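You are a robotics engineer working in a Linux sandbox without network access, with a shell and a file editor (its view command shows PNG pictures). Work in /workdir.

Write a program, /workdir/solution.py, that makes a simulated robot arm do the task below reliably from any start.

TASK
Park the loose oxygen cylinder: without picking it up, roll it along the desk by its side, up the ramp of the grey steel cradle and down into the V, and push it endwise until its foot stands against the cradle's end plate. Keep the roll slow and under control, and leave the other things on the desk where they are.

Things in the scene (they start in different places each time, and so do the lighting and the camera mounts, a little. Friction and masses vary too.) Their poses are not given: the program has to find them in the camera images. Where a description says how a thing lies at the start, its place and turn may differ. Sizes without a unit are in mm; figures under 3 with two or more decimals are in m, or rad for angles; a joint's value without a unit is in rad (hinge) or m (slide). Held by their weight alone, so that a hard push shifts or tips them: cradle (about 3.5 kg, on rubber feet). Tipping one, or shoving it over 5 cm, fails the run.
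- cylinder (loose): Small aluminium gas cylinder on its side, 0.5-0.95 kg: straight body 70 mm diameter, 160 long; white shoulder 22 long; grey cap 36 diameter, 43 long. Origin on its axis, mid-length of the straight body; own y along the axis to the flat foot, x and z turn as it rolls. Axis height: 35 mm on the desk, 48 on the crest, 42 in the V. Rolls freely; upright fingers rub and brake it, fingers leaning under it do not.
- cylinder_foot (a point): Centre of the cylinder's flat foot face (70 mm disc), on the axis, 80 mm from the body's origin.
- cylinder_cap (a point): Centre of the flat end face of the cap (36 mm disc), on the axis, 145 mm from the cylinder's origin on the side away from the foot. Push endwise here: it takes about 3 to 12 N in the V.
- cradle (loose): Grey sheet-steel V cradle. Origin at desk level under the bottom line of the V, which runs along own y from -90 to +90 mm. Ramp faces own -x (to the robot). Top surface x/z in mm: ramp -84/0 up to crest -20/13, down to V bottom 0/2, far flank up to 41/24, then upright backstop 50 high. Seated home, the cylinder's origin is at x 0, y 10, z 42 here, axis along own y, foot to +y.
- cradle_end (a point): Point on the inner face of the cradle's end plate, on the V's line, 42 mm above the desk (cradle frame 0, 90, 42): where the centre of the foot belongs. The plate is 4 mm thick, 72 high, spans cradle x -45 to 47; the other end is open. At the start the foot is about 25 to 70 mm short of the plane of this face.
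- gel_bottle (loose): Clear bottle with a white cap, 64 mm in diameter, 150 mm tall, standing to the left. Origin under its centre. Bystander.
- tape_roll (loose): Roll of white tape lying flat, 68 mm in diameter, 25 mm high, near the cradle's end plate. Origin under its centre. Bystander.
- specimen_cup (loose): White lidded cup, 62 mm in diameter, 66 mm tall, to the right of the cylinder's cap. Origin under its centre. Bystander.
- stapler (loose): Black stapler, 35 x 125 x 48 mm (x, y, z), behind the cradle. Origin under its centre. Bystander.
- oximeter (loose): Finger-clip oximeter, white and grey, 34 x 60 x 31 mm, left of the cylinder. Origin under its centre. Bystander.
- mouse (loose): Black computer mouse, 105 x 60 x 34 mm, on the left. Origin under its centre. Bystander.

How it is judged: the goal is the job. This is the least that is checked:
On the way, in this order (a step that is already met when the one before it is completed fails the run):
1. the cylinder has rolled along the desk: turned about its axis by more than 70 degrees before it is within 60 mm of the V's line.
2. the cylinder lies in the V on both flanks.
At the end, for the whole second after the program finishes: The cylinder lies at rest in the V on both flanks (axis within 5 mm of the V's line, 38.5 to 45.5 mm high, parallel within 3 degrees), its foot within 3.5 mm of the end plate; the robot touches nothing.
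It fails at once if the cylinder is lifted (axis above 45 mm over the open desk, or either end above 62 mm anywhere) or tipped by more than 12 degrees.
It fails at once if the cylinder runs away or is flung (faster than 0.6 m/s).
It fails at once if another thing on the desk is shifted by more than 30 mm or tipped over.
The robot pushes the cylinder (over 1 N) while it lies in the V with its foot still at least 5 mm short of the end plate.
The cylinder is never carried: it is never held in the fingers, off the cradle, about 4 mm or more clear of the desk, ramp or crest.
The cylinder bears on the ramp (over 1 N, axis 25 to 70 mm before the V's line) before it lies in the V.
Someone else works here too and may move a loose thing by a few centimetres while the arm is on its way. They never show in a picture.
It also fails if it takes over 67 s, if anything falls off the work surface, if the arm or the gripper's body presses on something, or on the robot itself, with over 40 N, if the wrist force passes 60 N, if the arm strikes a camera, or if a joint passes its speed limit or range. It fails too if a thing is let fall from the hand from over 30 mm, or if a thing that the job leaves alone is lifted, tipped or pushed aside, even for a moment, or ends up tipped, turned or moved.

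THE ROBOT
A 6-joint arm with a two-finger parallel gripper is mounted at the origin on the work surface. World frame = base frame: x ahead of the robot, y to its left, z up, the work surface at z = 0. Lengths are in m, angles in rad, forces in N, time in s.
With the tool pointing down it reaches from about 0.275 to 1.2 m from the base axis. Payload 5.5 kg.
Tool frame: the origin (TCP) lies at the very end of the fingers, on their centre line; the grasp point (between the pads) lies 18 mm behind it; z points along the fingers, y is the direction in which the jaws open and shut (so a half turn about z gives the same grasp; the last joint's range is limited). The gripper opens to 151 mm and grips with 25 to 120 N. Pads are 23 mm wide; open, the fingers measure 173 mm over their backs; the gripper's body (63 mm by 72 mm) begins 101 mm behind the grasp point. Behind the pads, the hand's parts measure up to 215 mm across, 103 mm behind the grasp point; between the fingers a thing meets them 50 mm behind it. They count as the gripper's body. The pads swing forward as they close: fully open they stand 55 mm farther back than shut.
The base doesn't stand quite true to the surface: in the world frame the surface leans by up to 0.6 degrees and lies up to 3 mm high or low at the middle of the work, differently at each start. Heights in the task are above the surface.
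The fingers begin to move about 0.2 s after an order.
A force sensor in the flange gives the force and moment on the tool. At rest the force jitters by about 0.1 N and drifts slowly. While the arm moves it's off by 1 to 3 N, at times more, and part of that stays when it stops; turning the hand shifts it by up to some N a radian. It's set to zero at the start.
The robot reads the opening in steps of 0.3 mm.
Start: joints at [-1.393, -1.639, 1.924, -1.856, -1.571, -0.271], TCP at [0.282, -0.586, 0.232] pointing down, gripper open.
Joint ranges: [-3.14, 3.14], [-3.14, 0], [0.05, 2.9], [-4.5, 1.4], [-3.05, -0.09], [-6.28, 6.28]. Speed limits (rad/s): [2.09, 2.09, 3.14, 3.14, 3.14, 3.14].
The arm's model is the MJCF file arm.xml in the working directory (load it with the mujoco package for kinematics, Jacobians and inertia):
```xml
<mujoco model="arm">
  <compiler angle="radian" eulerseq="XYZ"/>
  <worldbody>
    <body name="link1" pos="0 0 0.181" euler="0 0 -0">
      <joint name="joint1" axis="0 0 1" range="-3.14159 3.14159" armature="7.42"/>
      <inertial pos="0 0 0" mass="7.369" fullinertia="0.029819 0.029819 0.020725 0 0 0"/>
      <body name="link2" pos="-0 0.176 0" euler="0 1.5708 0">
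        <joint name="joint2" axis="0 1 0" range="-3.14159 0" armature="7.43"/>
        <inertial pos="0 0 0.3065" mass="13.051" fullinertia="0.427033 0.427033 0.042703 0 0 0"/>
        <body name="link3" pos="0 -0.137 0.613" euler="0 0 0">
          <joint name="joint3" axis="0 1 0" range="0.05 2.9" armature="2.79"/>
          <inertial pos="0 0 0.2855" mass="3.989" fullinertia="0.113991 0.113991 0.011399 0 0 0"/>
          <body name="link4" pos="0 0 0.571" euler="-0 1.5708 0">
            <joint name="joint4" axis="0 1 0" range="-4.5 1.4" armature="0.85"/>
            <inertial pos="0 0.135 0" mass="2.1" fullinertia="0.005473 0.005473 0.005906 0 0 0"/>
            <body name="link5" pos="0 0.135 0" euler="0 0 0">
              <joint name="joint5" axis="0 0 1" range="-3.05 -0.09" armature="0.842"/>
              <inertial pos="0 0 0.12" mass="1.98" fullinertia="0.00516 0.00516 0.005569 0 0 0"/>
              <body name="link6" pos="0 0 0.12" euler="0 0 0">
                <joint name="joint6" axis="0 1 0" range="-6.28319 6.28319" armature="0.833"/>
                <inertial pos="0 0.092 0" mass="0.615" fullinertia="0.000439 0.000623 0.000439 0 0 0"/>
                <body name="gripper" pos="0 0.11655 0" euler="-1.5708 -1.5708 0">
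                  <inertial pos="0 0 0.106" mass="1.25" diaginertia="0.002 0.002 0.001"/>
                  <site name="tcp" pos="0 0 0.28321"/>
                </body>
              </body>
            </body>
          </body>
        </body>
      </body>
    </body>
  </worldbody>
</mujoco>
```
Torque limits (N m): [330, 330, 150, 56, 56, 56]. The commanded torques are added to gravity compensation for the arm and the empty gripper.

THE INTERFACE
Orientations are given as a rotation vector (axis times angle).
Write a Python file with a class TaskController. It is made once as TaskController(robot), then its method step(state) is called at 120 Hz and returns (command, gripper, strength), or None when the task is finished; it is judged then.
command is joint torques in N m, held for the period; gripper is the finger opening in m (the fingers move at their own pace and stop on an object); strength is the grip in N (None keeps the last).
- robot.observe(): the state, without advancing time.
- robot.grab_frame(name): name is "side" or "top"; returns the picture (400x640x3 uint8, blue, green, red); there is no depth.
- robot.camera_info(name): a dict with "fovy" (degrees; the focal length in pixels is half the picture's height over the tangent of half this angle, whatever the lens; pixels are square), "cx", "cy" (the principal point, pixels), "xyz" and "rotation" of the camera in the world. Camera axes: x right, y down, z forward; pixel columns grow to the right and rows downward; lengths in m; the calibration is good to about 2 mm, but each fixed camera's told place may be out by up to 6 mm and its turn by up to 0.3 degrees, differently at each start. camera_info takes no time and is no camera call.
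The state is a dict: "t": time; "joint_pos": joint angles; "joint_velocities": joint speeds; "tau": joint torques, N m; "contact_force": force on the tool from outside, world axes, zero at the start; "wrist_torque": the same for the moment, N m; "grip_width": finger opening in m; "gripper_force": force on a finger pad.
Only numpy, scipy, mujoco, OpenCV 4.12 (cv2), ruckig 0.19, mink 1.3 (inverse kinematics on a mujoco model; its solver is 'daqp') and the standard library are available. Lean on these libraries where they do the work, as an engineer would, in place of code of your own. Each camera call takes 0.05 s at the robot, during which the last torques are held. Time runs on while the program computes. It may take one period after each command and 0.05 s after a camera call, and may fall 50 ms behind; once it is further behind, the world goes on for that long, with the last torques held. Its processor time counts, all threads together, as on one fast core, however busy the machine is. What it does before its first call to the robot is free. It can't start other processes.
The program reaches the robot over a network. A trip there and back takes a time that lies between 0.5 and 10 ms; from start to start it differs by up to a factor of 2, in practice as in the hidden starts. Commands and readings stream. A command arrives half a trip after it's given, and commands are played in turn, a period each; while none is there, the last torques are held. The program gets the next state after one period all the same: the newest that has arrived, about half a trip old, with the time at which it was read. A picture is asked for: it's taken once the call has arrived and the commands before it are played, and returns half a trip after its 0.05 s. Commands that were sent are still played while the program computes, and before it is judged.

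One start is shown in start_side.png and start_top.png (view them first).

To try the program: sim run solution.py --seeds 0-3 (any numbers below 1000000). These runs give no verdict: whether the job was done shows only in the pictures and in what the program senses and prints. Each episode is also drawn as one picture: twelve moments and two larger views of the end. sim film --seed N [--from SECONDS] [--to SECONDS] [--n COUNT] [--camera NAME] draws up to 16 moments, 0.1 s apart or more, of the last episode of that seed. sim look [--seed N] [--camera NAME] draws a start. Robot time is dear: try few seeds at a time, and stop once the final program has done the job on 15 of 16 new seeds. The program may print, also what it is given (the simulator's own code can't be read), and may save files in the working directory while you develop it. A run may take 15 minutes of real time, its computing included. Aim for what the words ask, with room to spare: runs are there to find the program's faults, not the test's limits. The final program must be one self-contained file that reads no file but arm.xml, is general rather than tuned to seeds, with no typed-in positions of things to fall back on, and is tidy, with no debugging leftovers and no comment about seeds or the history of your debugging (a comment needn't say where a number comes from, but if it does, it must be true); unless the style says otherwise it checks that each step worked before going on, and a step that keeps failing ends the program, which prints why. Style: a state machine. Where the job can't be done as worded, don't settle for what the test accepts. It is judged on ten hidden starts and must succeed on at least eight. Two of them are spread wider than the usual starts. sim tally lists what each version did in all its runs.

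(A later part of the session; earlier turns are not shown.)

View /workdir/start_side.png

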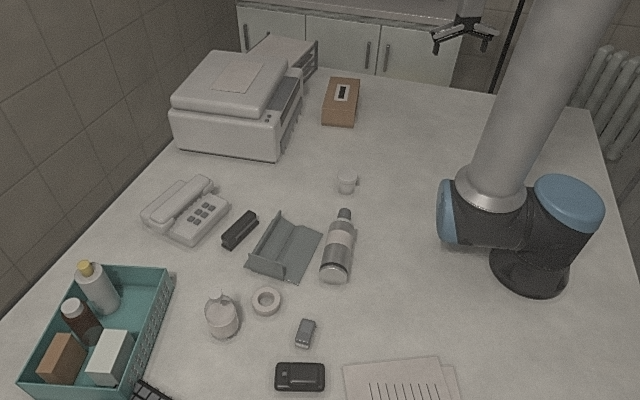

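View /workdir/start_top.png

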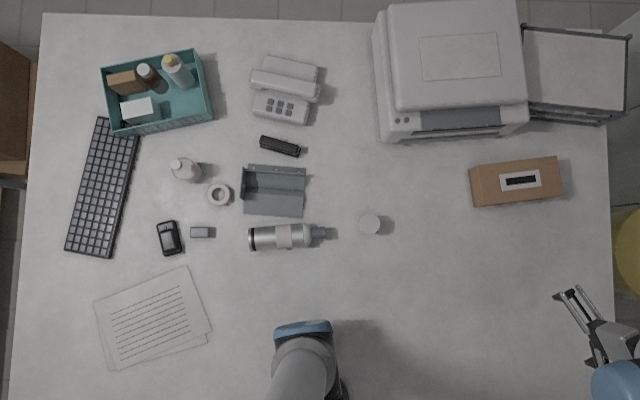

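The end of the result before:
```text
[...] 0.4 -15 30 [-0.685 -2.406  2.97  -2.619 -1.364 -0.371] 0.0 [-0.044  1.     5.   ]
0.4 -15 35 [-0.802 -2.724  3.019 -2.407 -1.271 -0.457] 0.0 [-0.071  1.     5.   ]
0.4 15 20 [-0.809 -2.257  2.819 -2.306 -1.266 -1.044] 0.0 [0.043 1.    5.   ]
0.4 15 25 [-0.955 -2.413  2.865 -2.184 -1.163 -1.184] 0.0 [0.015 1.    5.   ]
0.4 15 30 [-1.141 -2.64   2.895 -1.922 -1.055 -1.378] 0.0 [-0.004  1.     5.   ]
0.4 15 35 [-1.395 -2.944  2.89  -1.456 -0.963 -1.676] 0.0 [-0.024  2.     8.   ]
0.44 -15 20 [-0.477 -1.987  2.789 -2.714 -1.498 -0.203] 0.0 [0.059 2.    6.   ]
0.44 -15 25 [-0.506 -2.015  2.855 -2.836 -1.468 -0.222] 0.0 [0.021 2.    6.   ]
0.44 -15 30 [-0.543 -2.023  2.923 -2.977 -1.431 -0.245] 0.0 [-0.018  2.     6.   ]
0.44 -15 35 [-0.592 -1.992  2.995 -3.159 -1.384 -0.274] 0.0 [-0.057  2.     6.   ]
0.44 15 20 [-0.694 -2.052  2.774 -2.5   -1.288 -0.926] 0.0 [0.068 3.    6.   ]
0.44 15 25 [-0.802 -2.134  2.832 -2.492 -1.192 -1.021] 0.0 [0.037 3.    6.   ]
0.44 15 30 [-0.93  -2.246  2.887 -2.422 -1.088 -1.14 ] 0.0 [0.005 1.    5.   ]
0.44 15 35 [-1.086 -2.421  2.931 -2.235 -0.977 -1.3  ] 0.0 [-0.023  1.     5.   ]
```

```bash
cd /workdir; cat > solution.py <<'E'
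"""Roll the oxygen cylinder up the cradle's ramp into the V and seat it against the end plate.

A state machine drives the job. SURVEY measures both objects with the two cameras and picks
the step that is due; each step ends in SURVEY again, which so checks that the step worked:

    FIND -> SURVEY -> SHIFT   slide it endwise if it would miss the cradle or hit the plate
                   -> SQUARE  swivel it parallel to the V between two open fingers
                   -> ROLL    roll it over the crest with two fingers leaning under it
                   -> SEAT    push on the cap until the foot meets the plate
                   -> DONE / FAILED

The cylinder is never gripped. Units are m, rad, N and s. An object's pose is (x, y, z, yaw).
"""
import collections
import enum
import itertools

import cv2
import mink
import mujoco
import numpy as np
import ruckig
from scipy.spatial.transform import Rotation

DT = 1 / 120
CAMERAS = ("top", "side")

# Cylinder, along its own y axis.
RADIUS, CAP_RADIUS = 0.035, 0.018
FOOT_Y, BODY_END_Y, CAP_START_Y, CAP_Y = 0.080, -0.080, -0.102, -0.145
BLACK_RING_Y = (0.063, 0.072)
LABEL_Y = (-0.042, 0.002)

# Cradle, in its own frame.
PROFILE = np.array([[-0.084, 0], [-0.020, 0.013], [0, 0.002], [0.041, 0.024]])
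BACKSTOP_X, BACKSTOP_TOP, REAR_FLANGE_X = 0.045, 0.050, 0.070
PLATE_Y, PLATE_OUTER_Y, PLATE_TOP, PLATE_X = 0.090, 0.094, 0.072, (-0.045, 0.047)
CREST_X = PROFILE[1, 0]
# Height of the cylinder's axis against cradle x: desk, ramp, crest, V.
AXIS_PATH = np.array([[-0.0875, 0.035], [-0.027, 0.0473], [-0.020, 0.048], [-0.010, 0.0465], [0, 0.042]])

# Gripper.
PAD_WIDTH, FINGER_LINK = 0.023, 0.080
PUSH_OPENING, SWIVEL_OPENING = 0.070, 0.120

# Motion.
HOVER_Z, TRAVEL_Z = 0.115, 0.20
TRAVEL_SPEED, NEAR_SPEED, DESCENT_SPEED = 0.40, 0.20, 0.07
ROLL_SPEED, SLIDE_SPEED, SEAT_SPEED, SWIVEL_SPEED = 0.030, 0.025, 0.012, 0.045
TURN_RADIUS = 0.15      # a turn of 1 rad counts as a move of this length
STANDOFF = 0.020        # gap between fingers and cylinder on the way down
DESK_CLEARANCE = 0.009
MAX_LEAN = np.radians(30)
BUMP_FORCE, JAM_FORCE, SEAT_FORCE, SEAT_RISE = 7.0, 18.0, 22.0, 7.0

# Decisions.
MIN_SCORE = 0.33
SKEW_TOLERANCE = np.radians(3)
FOOT_GAP_RANGE, FOOT_GAP_GOAL = (0.016, 0.072), (0.030, 0.055)
SEATED_GAP = 0.0035
MAX_TRIES = 3
TIME_LIMIT = 64.0


class Failure(Exception):
    """The job cannot go on."""


def rot_z(angle):
    c, s = np.cos(angle), np.sin(angle)
    return np.array([[c, -s, 0], [s, c, 0], [0, 0, 1]])


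def to_world(pose, point):
    return pose[:3] + rot_z(pose[3]) @ point


def to_local(pose, point):
    return (point - pose[:3]) @ rot_z(pose[3])


def axis_height(x):
    return np.interp(x, *AXIS_PATH.T)


# ---------------------------------------------------------------------------- vision
# An edge model has one row per sample: point, tangent, and the direction of the brighter
# side (zero where that depends on the light). It is built for an eye in the object's frame.

def line(a, b, brighter=(0, 0, 0), step=0.006):
    a, b = np.array(a, float), np.array(b, float)
    length = np.linalg.norm(b - a)
    n = max(2, round(length / step))
    along = (np.arange(n)[:, None] + 0.5) / n
    return np.hstack([a + along * (b - a), np.tile(np.r_[(b - a) / length, brighter], (n, 1))])


def arc(y, radius, facing, brighter_y, step=0.003):
    a = facing + np.linspace(-1.2, 1.2, round(2.4 * radius / step))
    c, s, zero = np.cos(a), np.sin(a), np.zeros_like(a)
    return np.column_stack([radius * c, zero + y, radius * s, -s, zero, c, zero, zero + brighter_y, zero])


def cradle_edges(eye):
    def lengthwise(x, z, *args, **kwargs):
        return line((x, -PLATE_Y, z), (x, PLATE_Y, z), *args, **kwargs)

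    near, far = PLATE_X
    parts = [lengthwise(*PROFILE[0], (-1, 0, 0)), lengthwise(*PROFILE[1]), lengthwise(*PROFILE[2]),
             lengthwise(BACKSTOP_X, BACKSTOP_TOP, step=0.012),
             line((PROFILE[0, 0], PLATE_Y, 0), (near, PLATE_Y, 0.004), (0, 1, 0), 0.003)]
    parts += [line((x0, -PLATE_Y, z0), (x1, -PLATE_Y, z1), (0, -1, 0), 0.003)
              for (x0, z0), (x1, z1) in itertools.pairwise(PROFILE)]
    outline_z = 0 if eye[1] > PLATE_OUTER_Y else PLATE_TOP
    parts.append(line((near, PLATE_OUTER_Y, outline_z), (far, PLATE_OUTER_Y, outline_z), (0, 1, 0), 0.004))
    if eye[1] > 0.4 * eye[2]:
        parts.append(line((far, PLATE_OUTER_Y, 0.01), (far, PLATE_OUTER_Y, PLATE_TOP), (1, 0, 0), 0.004))
    else:
        parts.append(lengthwise(REAR_FLANGE_X, 0.002, (1, 0, 0), 0.012))
    return outside_plate_shade(np.vstack(parts), eye)


def outside_plate_shade(edges, eye):
    """Drop the edge samples that the end plate hides (cradle frame)."""
    p = edges[:, :3]
    along = (PLATE_Y + 0.002 - p[:, 1]) / (eye[1] - p[:, 1] + 1e-9)
    x, _, z = (p + along[:, None] * (eye - p)).T
    hidden = (p[:, 1] < PLATE_Y) & (along > 0) & (z < PLATE_TOP) & (x > PLATE_X[0]) & (x < PLATE_X[1])
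    return edges[~hidden]


def cylinder_edges(eye):
    facing = np.arctan2(eye[2], eye[0])
    parts = [arc(CAP_Y, CAP_RADIUS, facing, -1),
             arc(BLACK_RING_Y[0], RADIUS, facing, -1), arc(BLACK_RING_Y[1], RADIUS, facing, 1),
             arc(LABEL_Y[0], RADIUS, facing, 0, 0.006), arc(LABEL_Y[1], RADIUS, facing, 0, 0.006)]
    for side in (-1, 1):
        a = facing + side * np.arccos(RADIUS / np.hypot(eye[0], eye[2]))
        out = np.array([np.cos(a), 0, np.sin(a)])
        parts.append(line(RADIUS * out + (0, BODY_END_Y, 0), RADIUS * out + (0, BLACK_RING_Y[1], 0), step=0.004))
        parts.append(line(CAP_RADIUS * out + (0, CAP_Y, 0), CAP_RADIUS * out + (0, CAP_START_Y - 0.005, 0), out, 0.003))
    return np.vstack(parts)


def edge_field(image, sigma):
    """Soft edge strength with signed (channels 0, 1) and unsigned (2, 3) orientation."""
    smooth = cv2.GaussianBlur(image, (0, 0), sigma)
    gx = cv2.Scharr(smooth, cv2.CV_32F, 1, 0, scale=1 / 32)
    gy = cv2.Scharr(smooth, cv2.CV_32F, 0, 1, scale=1 / 32)
    size = cv2.magnitude(gx, gy) + 1e-6
    c, s = gx / size, gy / size
    strength = size / (size + 0.05 / (0.5 + sigma))
    return cv2.merge([strength * c, strength * s, strength * (c * c - s * s), strength * 2 * c * s])


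def place(points, poses):
    """World positions of the points for each of the poses."""
    c, s = np.cos(poses[:, 3:]), np.sin(poses[:, 3:])
    x, y, z = points.T
    return np.stack([c * x - s * y, s * x + c * y, z + 0 * c], -1) + poses[:, None, :3]


def edge_template(project, edges, pose):
    """Pixels of an edge model and the weights that match edge_field there."""
    pixels, ahead, brighter = (project(place(edges[:, :3] + 1e-3 * d, pose[None])[0])
                               for d in (0, edges[:, 3:6], edges[:, 6:]))
    tx, ty = (ahead - pixels).T
    nx, ny = np.array([-ty, tx]) / np.hypot(tx, ty)
    bx, by = (brighter - pixels).T
    sign = np.sign(nx * bx + ny * by)
    either = sign == 0
    weights = np.column_stack([sign * nx, sign * ny, either * (nx * nx - ny * ny), either * 2 * nx * ny])
    return pixels, weights.astype(np.float32)


def sample(image, pixels):
    return cv2.remap(image, pixels.astype(np.float32), None, cv2.INTER_LINEAR)


class View:
    """One camera's picture as edge fields, with the occluders (capsules) blanked out."""

    def __init__(self, frames, info, correction, occluders):
        grey = np.mean([cv2.cvtColor(f, cv2.COLOR_BGR2GRAY) for f in frames], axis=0, dtype=np.float32)
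        self.image = np.log(grey + 20)
        self.eye = np.array(info["xyz"]) + correction
        self.axes = Rotation.from_rotvec(np.array(info["rotation"])).as_matrix()
        self.focal = grey.shape[0] / 2 / np.tan(np.radians(info["fovy"]) / 2)
        self.centre = np.array([info["cx"], info["cy"]])
        self.clear = np.ones_like(grey)
        for a, b, radius in occluders:
            for p in np.linspace(a, b, 2 + int(2 * np.linalg.norm(b - a) / radius)):
                depth = (p - self.eye) @ self.axes[:, 2]
                if depth > 0.1:
                    u, v = self.project(p)
                    cv2.circle(self.clear, (round(u), round(v)), round(self.focal * radius / depth), 0, -1)
        self.coarse, self.fine = (edge_field(self.image, s) * self.clear[..., None] for s in (1.5, 0.7))

    def project(self, points):
        p = (points - self.eye) @ self.axes
        return self.centre + self.focal * p[..., :2] / p[..., 2:]

    def candidates(self, model, around, reach, turn, count=3, cell=0.004, margin=45):
        """Best template matches within reach (x, y) and turn of a pose, in the rectified picture."""
        origin = around[:3]
        nx, ny = np.round(np.array(reach) / cell).astype(int) + margin
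        gx, gy = np.meshgrid(np.arange(-nx, nx + 1), np.arange(-ny, ny + 1))
        grid = origin + cell * np.stack([gx, gy, 0 * gx], -1)
        pixels = self.project(grid)
        field = edge_field(sample(self.image, pixels), 1.0) * sample(self.clear, pixels)[..., None]

        def rectify(p):
            on_plane = self.eye + (p - self.eye) * (origin[2] - self.eye[2]) / (p[:, 2:] - self.eye[2])
            return (on_plane - origin)[:, :2] / cell + margin

        yaws = around[3] + np.radians(np.arange(-turn, turn + 1, 4))
        maps = []
        for yaw in yaws:
            pose = np.append(origin, yaw)
            cells, weights = edge_template(rectify, model(to_local(pose, self.eye)), pose)
            u, v = np.clip(np.round(cells).astype(int), 0, 2 * margin).T
            template = np.zeros((2 * margin + 1, 2 * margin + 1, 4), np.float32)
            np.add.at(template, (v, u), weights)
            maps.append(cv2.matchTemplate(field, template, cv2.TM_CCORR))
        best, which = np.max(maps, axis=0), np.argmax(maps, axis=0)
        found = []
        for _ in range(count):
            v, u = np.unravel_index(best.argmax(), best.shape)
            found.append(np.append(grid[v + margin, u + margin], yaws[which[v, u]]))
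            best[max(0, v - 2):v + 3, max(0, u - 2):u + 3] = -np.inf
        return found


Fit = collections.namedtuple("Fit", "pose score seen")
STENCIL = np.array([(x, y, 0, 12 * a) for x, y, a in itertools.product((0, -1, 1), repeat=3)], float)


def refine(views, model, pose, height):
    """Climb to the nearest pose at which the model's edges match those in all the views."""
    for step in (0.004, 0.002, 0.001, 0.0004):
        pose = np.r_[pose[:2], height(pose), pose[3]]
        models = [model(to_local(pose, view.eye)) for view in views]
        templates = [edge_template(view.project, edges, pose) for view, edges in zip(views, models)]
        for _ in range(6):
            poses = pose + step * STENCIL
            match = 0
            for view, edges, (_, weights) in zip(views, models, templates):
                field = view.coarse if step > 0.003 else view.fine
                match += np.einsum("pec,ec->p", sample(field, view.project(place(edges[:, :3], poses))), weights)
            pose = poses[match.argmax()]
            if match.argmax() == 0:
                break
    clear = np.hstack([sample(view.clear, pixels[None])[0] for view, (pixels, _) in zip(views, templates)])
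    return Fit(pose, match.max() / max(clear.sum(), 1), clear.mean())


def best_fit(views, model, starts, height):
    fits = [refine(views, model, pose, height) for pose in starts]
    return max(fits, key=lambda fit: fit.score * np.sqrt(fit.seen))


class Scene:
    """The poses of cradle and cylinder, as measured by the cameras."""

    def __init__(self, robot):
        self.robot = robot
        self.corrections = {name: np.zeros(3) for name in CAMERAS}
        self.cradle = self.cylinder = None

    @property
    def offset(self):
        """The cylinder's origin in the cradle's frame."""
        return to_local(self.cradle, self.cylinder[:3])

    @property
    def skew(self):
        return self.cylinder[3] - self.cradle[3]

    @property
    def foot_gap(self):
        return PLATE_Y - self.offset[1] - FOOT_Y * np.cos(self.skew)

    def views(self, occluders):
        frames = {name: [self.robot.grab_frame(name) for _ in range(2)] for name in CAMERAS}
        return [View(frames[name], self.robot.camera_info(name), self.corrections[name], occluders)
                for name in CAMERAS]

    def find(self, occluders):
        """Search the desk ahead of the robot, and split the cameras' disagreement between them."""
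        top, side = views = self.views(occluders)
        starts = top.candidates(cradle_edges, np.array([0.65, 0, 0, 0]), (0.25, 0.35), 48, count=5)
        cradle = best_fit([top], cradle_edges, starts, lambda pose: 0).pose
        before_ramp = np.append(to_world(cradle, (-0.15, -0.03, RADIUS)), cradle[3])
        starts = top.candidates(cylinder_edges, before_ramp, (0.16, 0.16), 48, count=4)
        cylinder = best_fit([top], cylinder_edges, starts, lambda pose: RADIUS).pose
        shifts = []
        for model, pose in ((cradle_edges, cradle), (cylinder_edges, cylinder)):
            starts = side.candidates(model, pose, (0.024, 0.024), 0)
            shifts.append((best_fit([side], model, starts, lambda p: p[2]).pose - pose)[:3])
        half = np.mean(shifts, axis=0) / 2
        for name, view, correction in zip(CAMERAS, views, (half, -half)):
            self.corrections[name] += correction
            view.eye += correction
        half = np.append(half, 0)
        return self.accept(refine(views, cradle_edges, cradle + half, lambda pose: 0),
                           refine(views, cylinder_edges, cylinder + half, lambda pose: RADIUS))

    def update(self, occluders):
        """Measure both objects again, allowing for a move of several centimetres."""
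        views = self.views(occluders)

        def track(model, pose, turn, height):
            starts = [pose] + [p for view in views for p in view.candidates(model, pose, (0.07, 0.07), turn, count=2)]
            return best_fit(views, model, starts, height)

        cradle = track(cradle_edges, self.cradle, 16, lambda pose: 0)
        cylinder = track(cylinder_edges, self.cylinder, 24,
                         lambda pose: axis_height(to_local(cradle.pose, pose[:3])[0]))
        return self.accept(cradle, cylinder)

    def accept(self, cradle, cylinder):
        if any(fit.score < MIN_SCORE or fit.seen < 0.3 for fit in (cradle, cylinder)):
            return False
        self.cradle, self.cylinder = cradle.pose, cylinder.pose
        return True


# ---------------------------------------------------------------------------- arm

# Rough outline of the arm as capsules: body, two ends, radius.
ARM_CAPSULES = [
    ("world", (0, 0, 0), (0, 0, 0.08), 0.095),
    ("link1", (0, 0, -0.10), (0, 0, 0.03), 0.078),
    ("link2", (0, -0.13, 0), (0, 0.03, 0), 0.078),
    ("link2", (0, 0, 0), (0, 0, 0.60), 0.060),
    ("link3", (0, 0, 0.01), (0, 0, 0.57), 0.048),
    ("link4", (0, -0.03, 0), (0, 0.13, 0), 0.048),
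    ("link5", (0, 0, -0.03), (0, 0, 0.13), 0.048),
    ("link5", (0, -0.01, 0.12), (0, 0.066, 0.12), 0.048),
    ("gripper", (0, 0, 0), (0, 0, 0.14), 0.048),
]
SHOULDER_CAPSULES, WRIST_CAPSULES = range(4), range(5, 9)

# A hand pose is (x, y, z, yaw, lean): the point midway between the fingertips, the heading of
# the tool's x axis, and the angle by which the fingers point ahead of straight down.


def tool_rotation(yaw, lean):
    c, s = np.cos(lean), np.sin(lean)
    return rot_z(yaw) @ np.array([[c, 0, s], [0, -1, 0], [s, 0, -c]])


def tip_setback(opening):
    """How far the fingertips stand behind the TCP: they swing on links as they open."""
    return FINGER_LINK - np.sqrt(FINGER_LINK**2 - (opening / 2)**2)


def raised(hand, z=HOVER_Z):
    return np.r_[hand[:2], max(z, hand[2]), hand[3:]]


class Arm:
    """Joint servo and guarded hand motions. Motions are generators that yield joint torques."""

    BANDWIDTH = np.array([24, 24, 24, 30, 30, 30])

    def __init__(self):
        spec = mujoco.MjSpec.from_file("arm.xml")
        for body, a, b, radius in ARM_CAPSULES:
            spec.body(body).add_geom(type=mujoco.mjtGeom.mjGEOM_CAPSULE, fromto=a + b, size=[radius, 0, 0])
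        self.model = spec.compile()
        self.model.opt.gravity[:] = 0
        self.model.opt.disableflags |= mujoco.mjtDisableBit.mjDSBL_CONSTRAINT
        self.data = mujoco.MjData(self.model)
        self.kinematics = mink.Configuration(self.model)
        self.task = mink.FrameTask("tcp", "site", position_cost=1.0, orientation_cost=0.3)
        self.forces = collections.deque(maxlen=6)
        self.integral = np.zeros(6)
        self.speed = np.zeros(6)
        self.state = self.q = self.hand = self.opening = None

    def sense(self, state):
        self.state = state
        self.forces.append(state["contact_force"])
        if self.q is None:
            self.q, self.opening = np.array(state["joint_pos"]), state["grip_width"]
            self.hand = self.measured_hand()

    @property
    def force(self):
        return np.mean(self.forces, axis=0)

    def measured_hand(self):
        self.data.qpos[:] = self.state["joint_pos"]
        mujoco.mj_kinematics(self.model, self.data)
        x, _, z = self.data.site_xmat[0].reshape(3, 3).T
        tips = self.data.site_xpos[0] - tip_setback(self.opening) * z
        return np.r_[tips, np.arctan2(x[1], x[0]), np.arcsin(x[2])]

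    def occluders(self):
        """Capsules round the arm and the fingers, where they are now."""
        hand = self.measured_hand()
        capsules = []
        for name, a, b, radius in ARM_CAPSULES:
            body = self.data.body(name)
            capsules.append((*(body.xpos + body.xmat.reshape(3, 3) @ p for p in (a, b)), radius + 0.008))
        _, across, down = tool_rotation(*hand[3:]).T
        palm = self.data.site_xpos[0] - 0.13 * down
        for side in (-1, 1):
            tip = hand[:3] + side * (self.opening / 2 + 0.006) * across
            knuckle = tip - 0.06 * down + side * 0.012 * across
            capsules += [(tip, knuckle, 0.022), (knuckle, palm, 0.030)]
        return capsules

    def solve(self, hand, q, opening, iterations=2):
        rotation = tool_rotation(*hand[3:])
        tcp = hand[:3] + tip_setback(opening) * rotation[:, 2]
        self.task.set_target(mink.SE3.from_rotation_and_translation(mink.SO3.from_matrix(rotation), tcp))
        self.kinematics.update(q)
        for _ in range(iterations):
            step = mink.solve_ik(self.kinematics, [self.task], 1.0, "daqp", damping=1e-6)
            self.kinematics.integrate_inplace(step * min(1, 0.3 / (np.abs(step).max() + 1e-12)), 1.0)
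            if np.abs(step).max() < 1e-5:
                break
        return self.kinematics.q

    def can_reach(self, hand, opening):
        """Whether the pose leaves room to the joint limits and between wrist and shoulder."""
        q = self.solve(hand, self.q, opening, iterations=25)
        low, high = self.model.jnt_range.T
        if np.linalg.norm(self.task.compute_error(self.kinematics)) > 1e-3 or min(np.r_[q - low, high - q]) < 0.04:
            return False
        return all(mujoco.mj_geomDistance(self.model, self.kinematics.data, a, b, 0.1, None) > 0.022
                   for a in SHOULDER_CAPSULES for b in WRIST_CAPSULES)

    def servo(self, q):
        """Computed-torque step towards the next reference q."""
        speed = (q - self.q) / DT
        error = self.q - self.state["joint_pos"]
        w = self.BANDWIDTH
        self.data.qpos[:], self.data.qvel[:] = self.q, speed
        self.data.qacc[:] = ((speed - self.speed) / DT + w**2 * error
                             + 1.5 * w * (self.speed - self.state["joint_velocities"]))
        mujoco.mj_inverse(self.model, self.data)
        growth = np.zeros(6)
        mujoco.mj_mulM(self.model, self.data, growth, 0.15 * w**3 * error * DT)
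        limit = np.array([30, 30, 20, 7, 7, 7])
        self.integral = np.clip(self.integral + growth, -limit, limit)
        self.q, self.speed = q, speed
        return self.data.qfrc_inverse + self.integral

    def hold(self, seconds):
        for _ in range(round(seconds / DT)):
            yield self.servo(self.q)

    def rest(self):
        """Settle, then leave on torques that may be held while the program looks and computes."""
        yield from self.hold(0.2)
        self.integral[:] = 0
        yield np.zeros(6)

    def move(self, waypoints, speed, opening=None, stop=None):
        """Move through hand poses, changing the opening on the way. Returns whether stop() fired."""
        points = np.vstack([self.hand, waypoints])
        scale = np.array([1, 1, 1, TURN_RADIUS, 2 * TURN_RADIUS])
        marks = np.r_[0, np.cumsum(np.linalg.norm(np.diff(points, axis=0) * scale, axis=1) + 1e-6)]
        openings = (self.opening, self.opening if opening is None else opening)
        self.opening = openings[1]
        timing, now, then = ruckig.Ruckig(1, DT), ruckig.InputParameter(1), ruckig.OutputParameter(1)
        now.target_position, now.max_velocity = [marks[-1]], [speed]
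        now.max_acceleration, now.max_jerk = [min(1.0, 8 * speed)], [min(8.0, 120 * speed)]
        stopped, result = False, ruckig.Result.Working
        while result == ruckig.Result.Working:
            if stop and not stopped and stop():
                stopped = True
                now.control_interface = ruckig.ControlInterface.Velocity
                now.max_acceleration, now.max_jerk = [2.0], [100.0]
            result = timing.update(now, then)
            then.pass_to_input(now)
            s = then.new_position[0]
            self.hand = np.array([np.interp(s, marks, column) for column in points.T])
            yield self.servo(self.solve(self.hand, self.q, np.interp(s, marks[[0, -1]], openings)))
        return stopped

    def guarded(self, waypoints, speed, limit):
        """Move until the force has changed by more than limit. Returns whether it did."""
        rest = self.force
        return (yield from self.move(waypoints, speed, stop=lambda: np.linalg.norm(self.force - rest) > limit))
E
cat > t1.py <<'E'
import sys,time; sys.path.insert(0,'/workdir')
from solution import *
np.set_printoptions(precision=2,suppress=True,linewidth=200)
class TaskController:
    def __init__(s,robot):
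        cv2.setNumThreads(1)
        s.arm=Arm(); s.sc=Scene(robot); s.r=robot; s.g=s.run(); s.log=[]
    def run(s):
        a=s.arm
        def look(f):
            yield from a.rest()
            h=a.measured_hand();t=a.state['t']
            ok=f(a.occluders())
            yield np.zeros(6)
            yield np.zeros(6)
            print('look',ok,s.sc.cradle*1e3,s.sc.cylinder*1e3,'drift',(a.measured_hand()-h)*1e3,a.state['t']-t)
        yield from look(s.sc.find)
        p=to_world(s.sc.cylinder,(-.11,0,0))
        yield from a.move([[p[0],p[1],.15,0,0]],.4)
        yield from look(s.sc.update)
        for o in (.15,.12,.07,0):
            yield from a.move([[p[0],p[1],.04,0,0]],.1,opening=o)
            yield from a.hold(1.2)
            r=yield from a.guarded([[p[0],p[1],-.03,0,0]],.012,5)
            print(o,r,a.state['grip_width'],a.measured_hand()*1e3,a.hand*1e3,a.force,a.state['t'])
            yield from a.move([[p[0],p[1],.06,0,0]],.1)
        np.save('/workdir/log.npy',s.log)
    def step(s,st):
        s.arm.sense(st)
        s.log.append(np.r_[st['t'],s.arm.hand,s.arm.measured_hand(),st['contact_force'],st['grip_width'],s.arm.integral])
        u=next(s.g,None)
        return None if u is None else (u,s.arm.opening,40)
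E
sim run t1.py --seeds 0-0; python -c "import matplotlib"
```

```text
seed 0: ran (28.67 s, 0.59 s of it while the program computed)
  peaks (forces smoothed over 0.04 s; joint_speed as a share of its limit): {'wrist_N': 18.59, 'joint_speed': 0.53}
  printed:
    look True [ 642.8    68.1     0.   -252.64] [ 492.37   87.91   35.   -108.21] drift [ 0.05 -0.49  0.45 -0.47  1.22] 0.6334
    look True [ 642.8    68.1     0.   -249.81] [ 492.37   87.91   35.   -105.6 ] drift [-0.16  0.04 -0.01  0.38  0.01] 0.4249999999999998
    0.15 True 0.149985 [383.14  99.88   2.09   0.57   0.05] [383.02  99.79   1.92  -0.    -0.  ] [-18.45  -5.52  19.44] 9.6333
    0.12 True 0.119988 [383.16  99.83   2.87   0.43   0.04] [383.02  99.79   2.62   0.     0.  ] [-18.72  -5.04  19.28] 15.3
    0.07 True 0.070092 [383.15  99.81   3.08   0.26  -0.01] [383.02  99.79   2.82   0.     0.  ] [-18.1   -3.3   16.89] 20.9417
    0 True 0.0 [383.11  99.77   3.18   0.09  -0.06] [383.02  99.79   2.92   0.     0.  ] [-17.75  -2.45  16.46] 26.575
seed 0 drawn, picture: /workdir/pics/film_13_0.png
1 run
Traceback (most recent call last):
  File "<string>", line 1, in <module>
    import matplotlib
ModuleNotFoundError: No module named 'matplotlib'
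```

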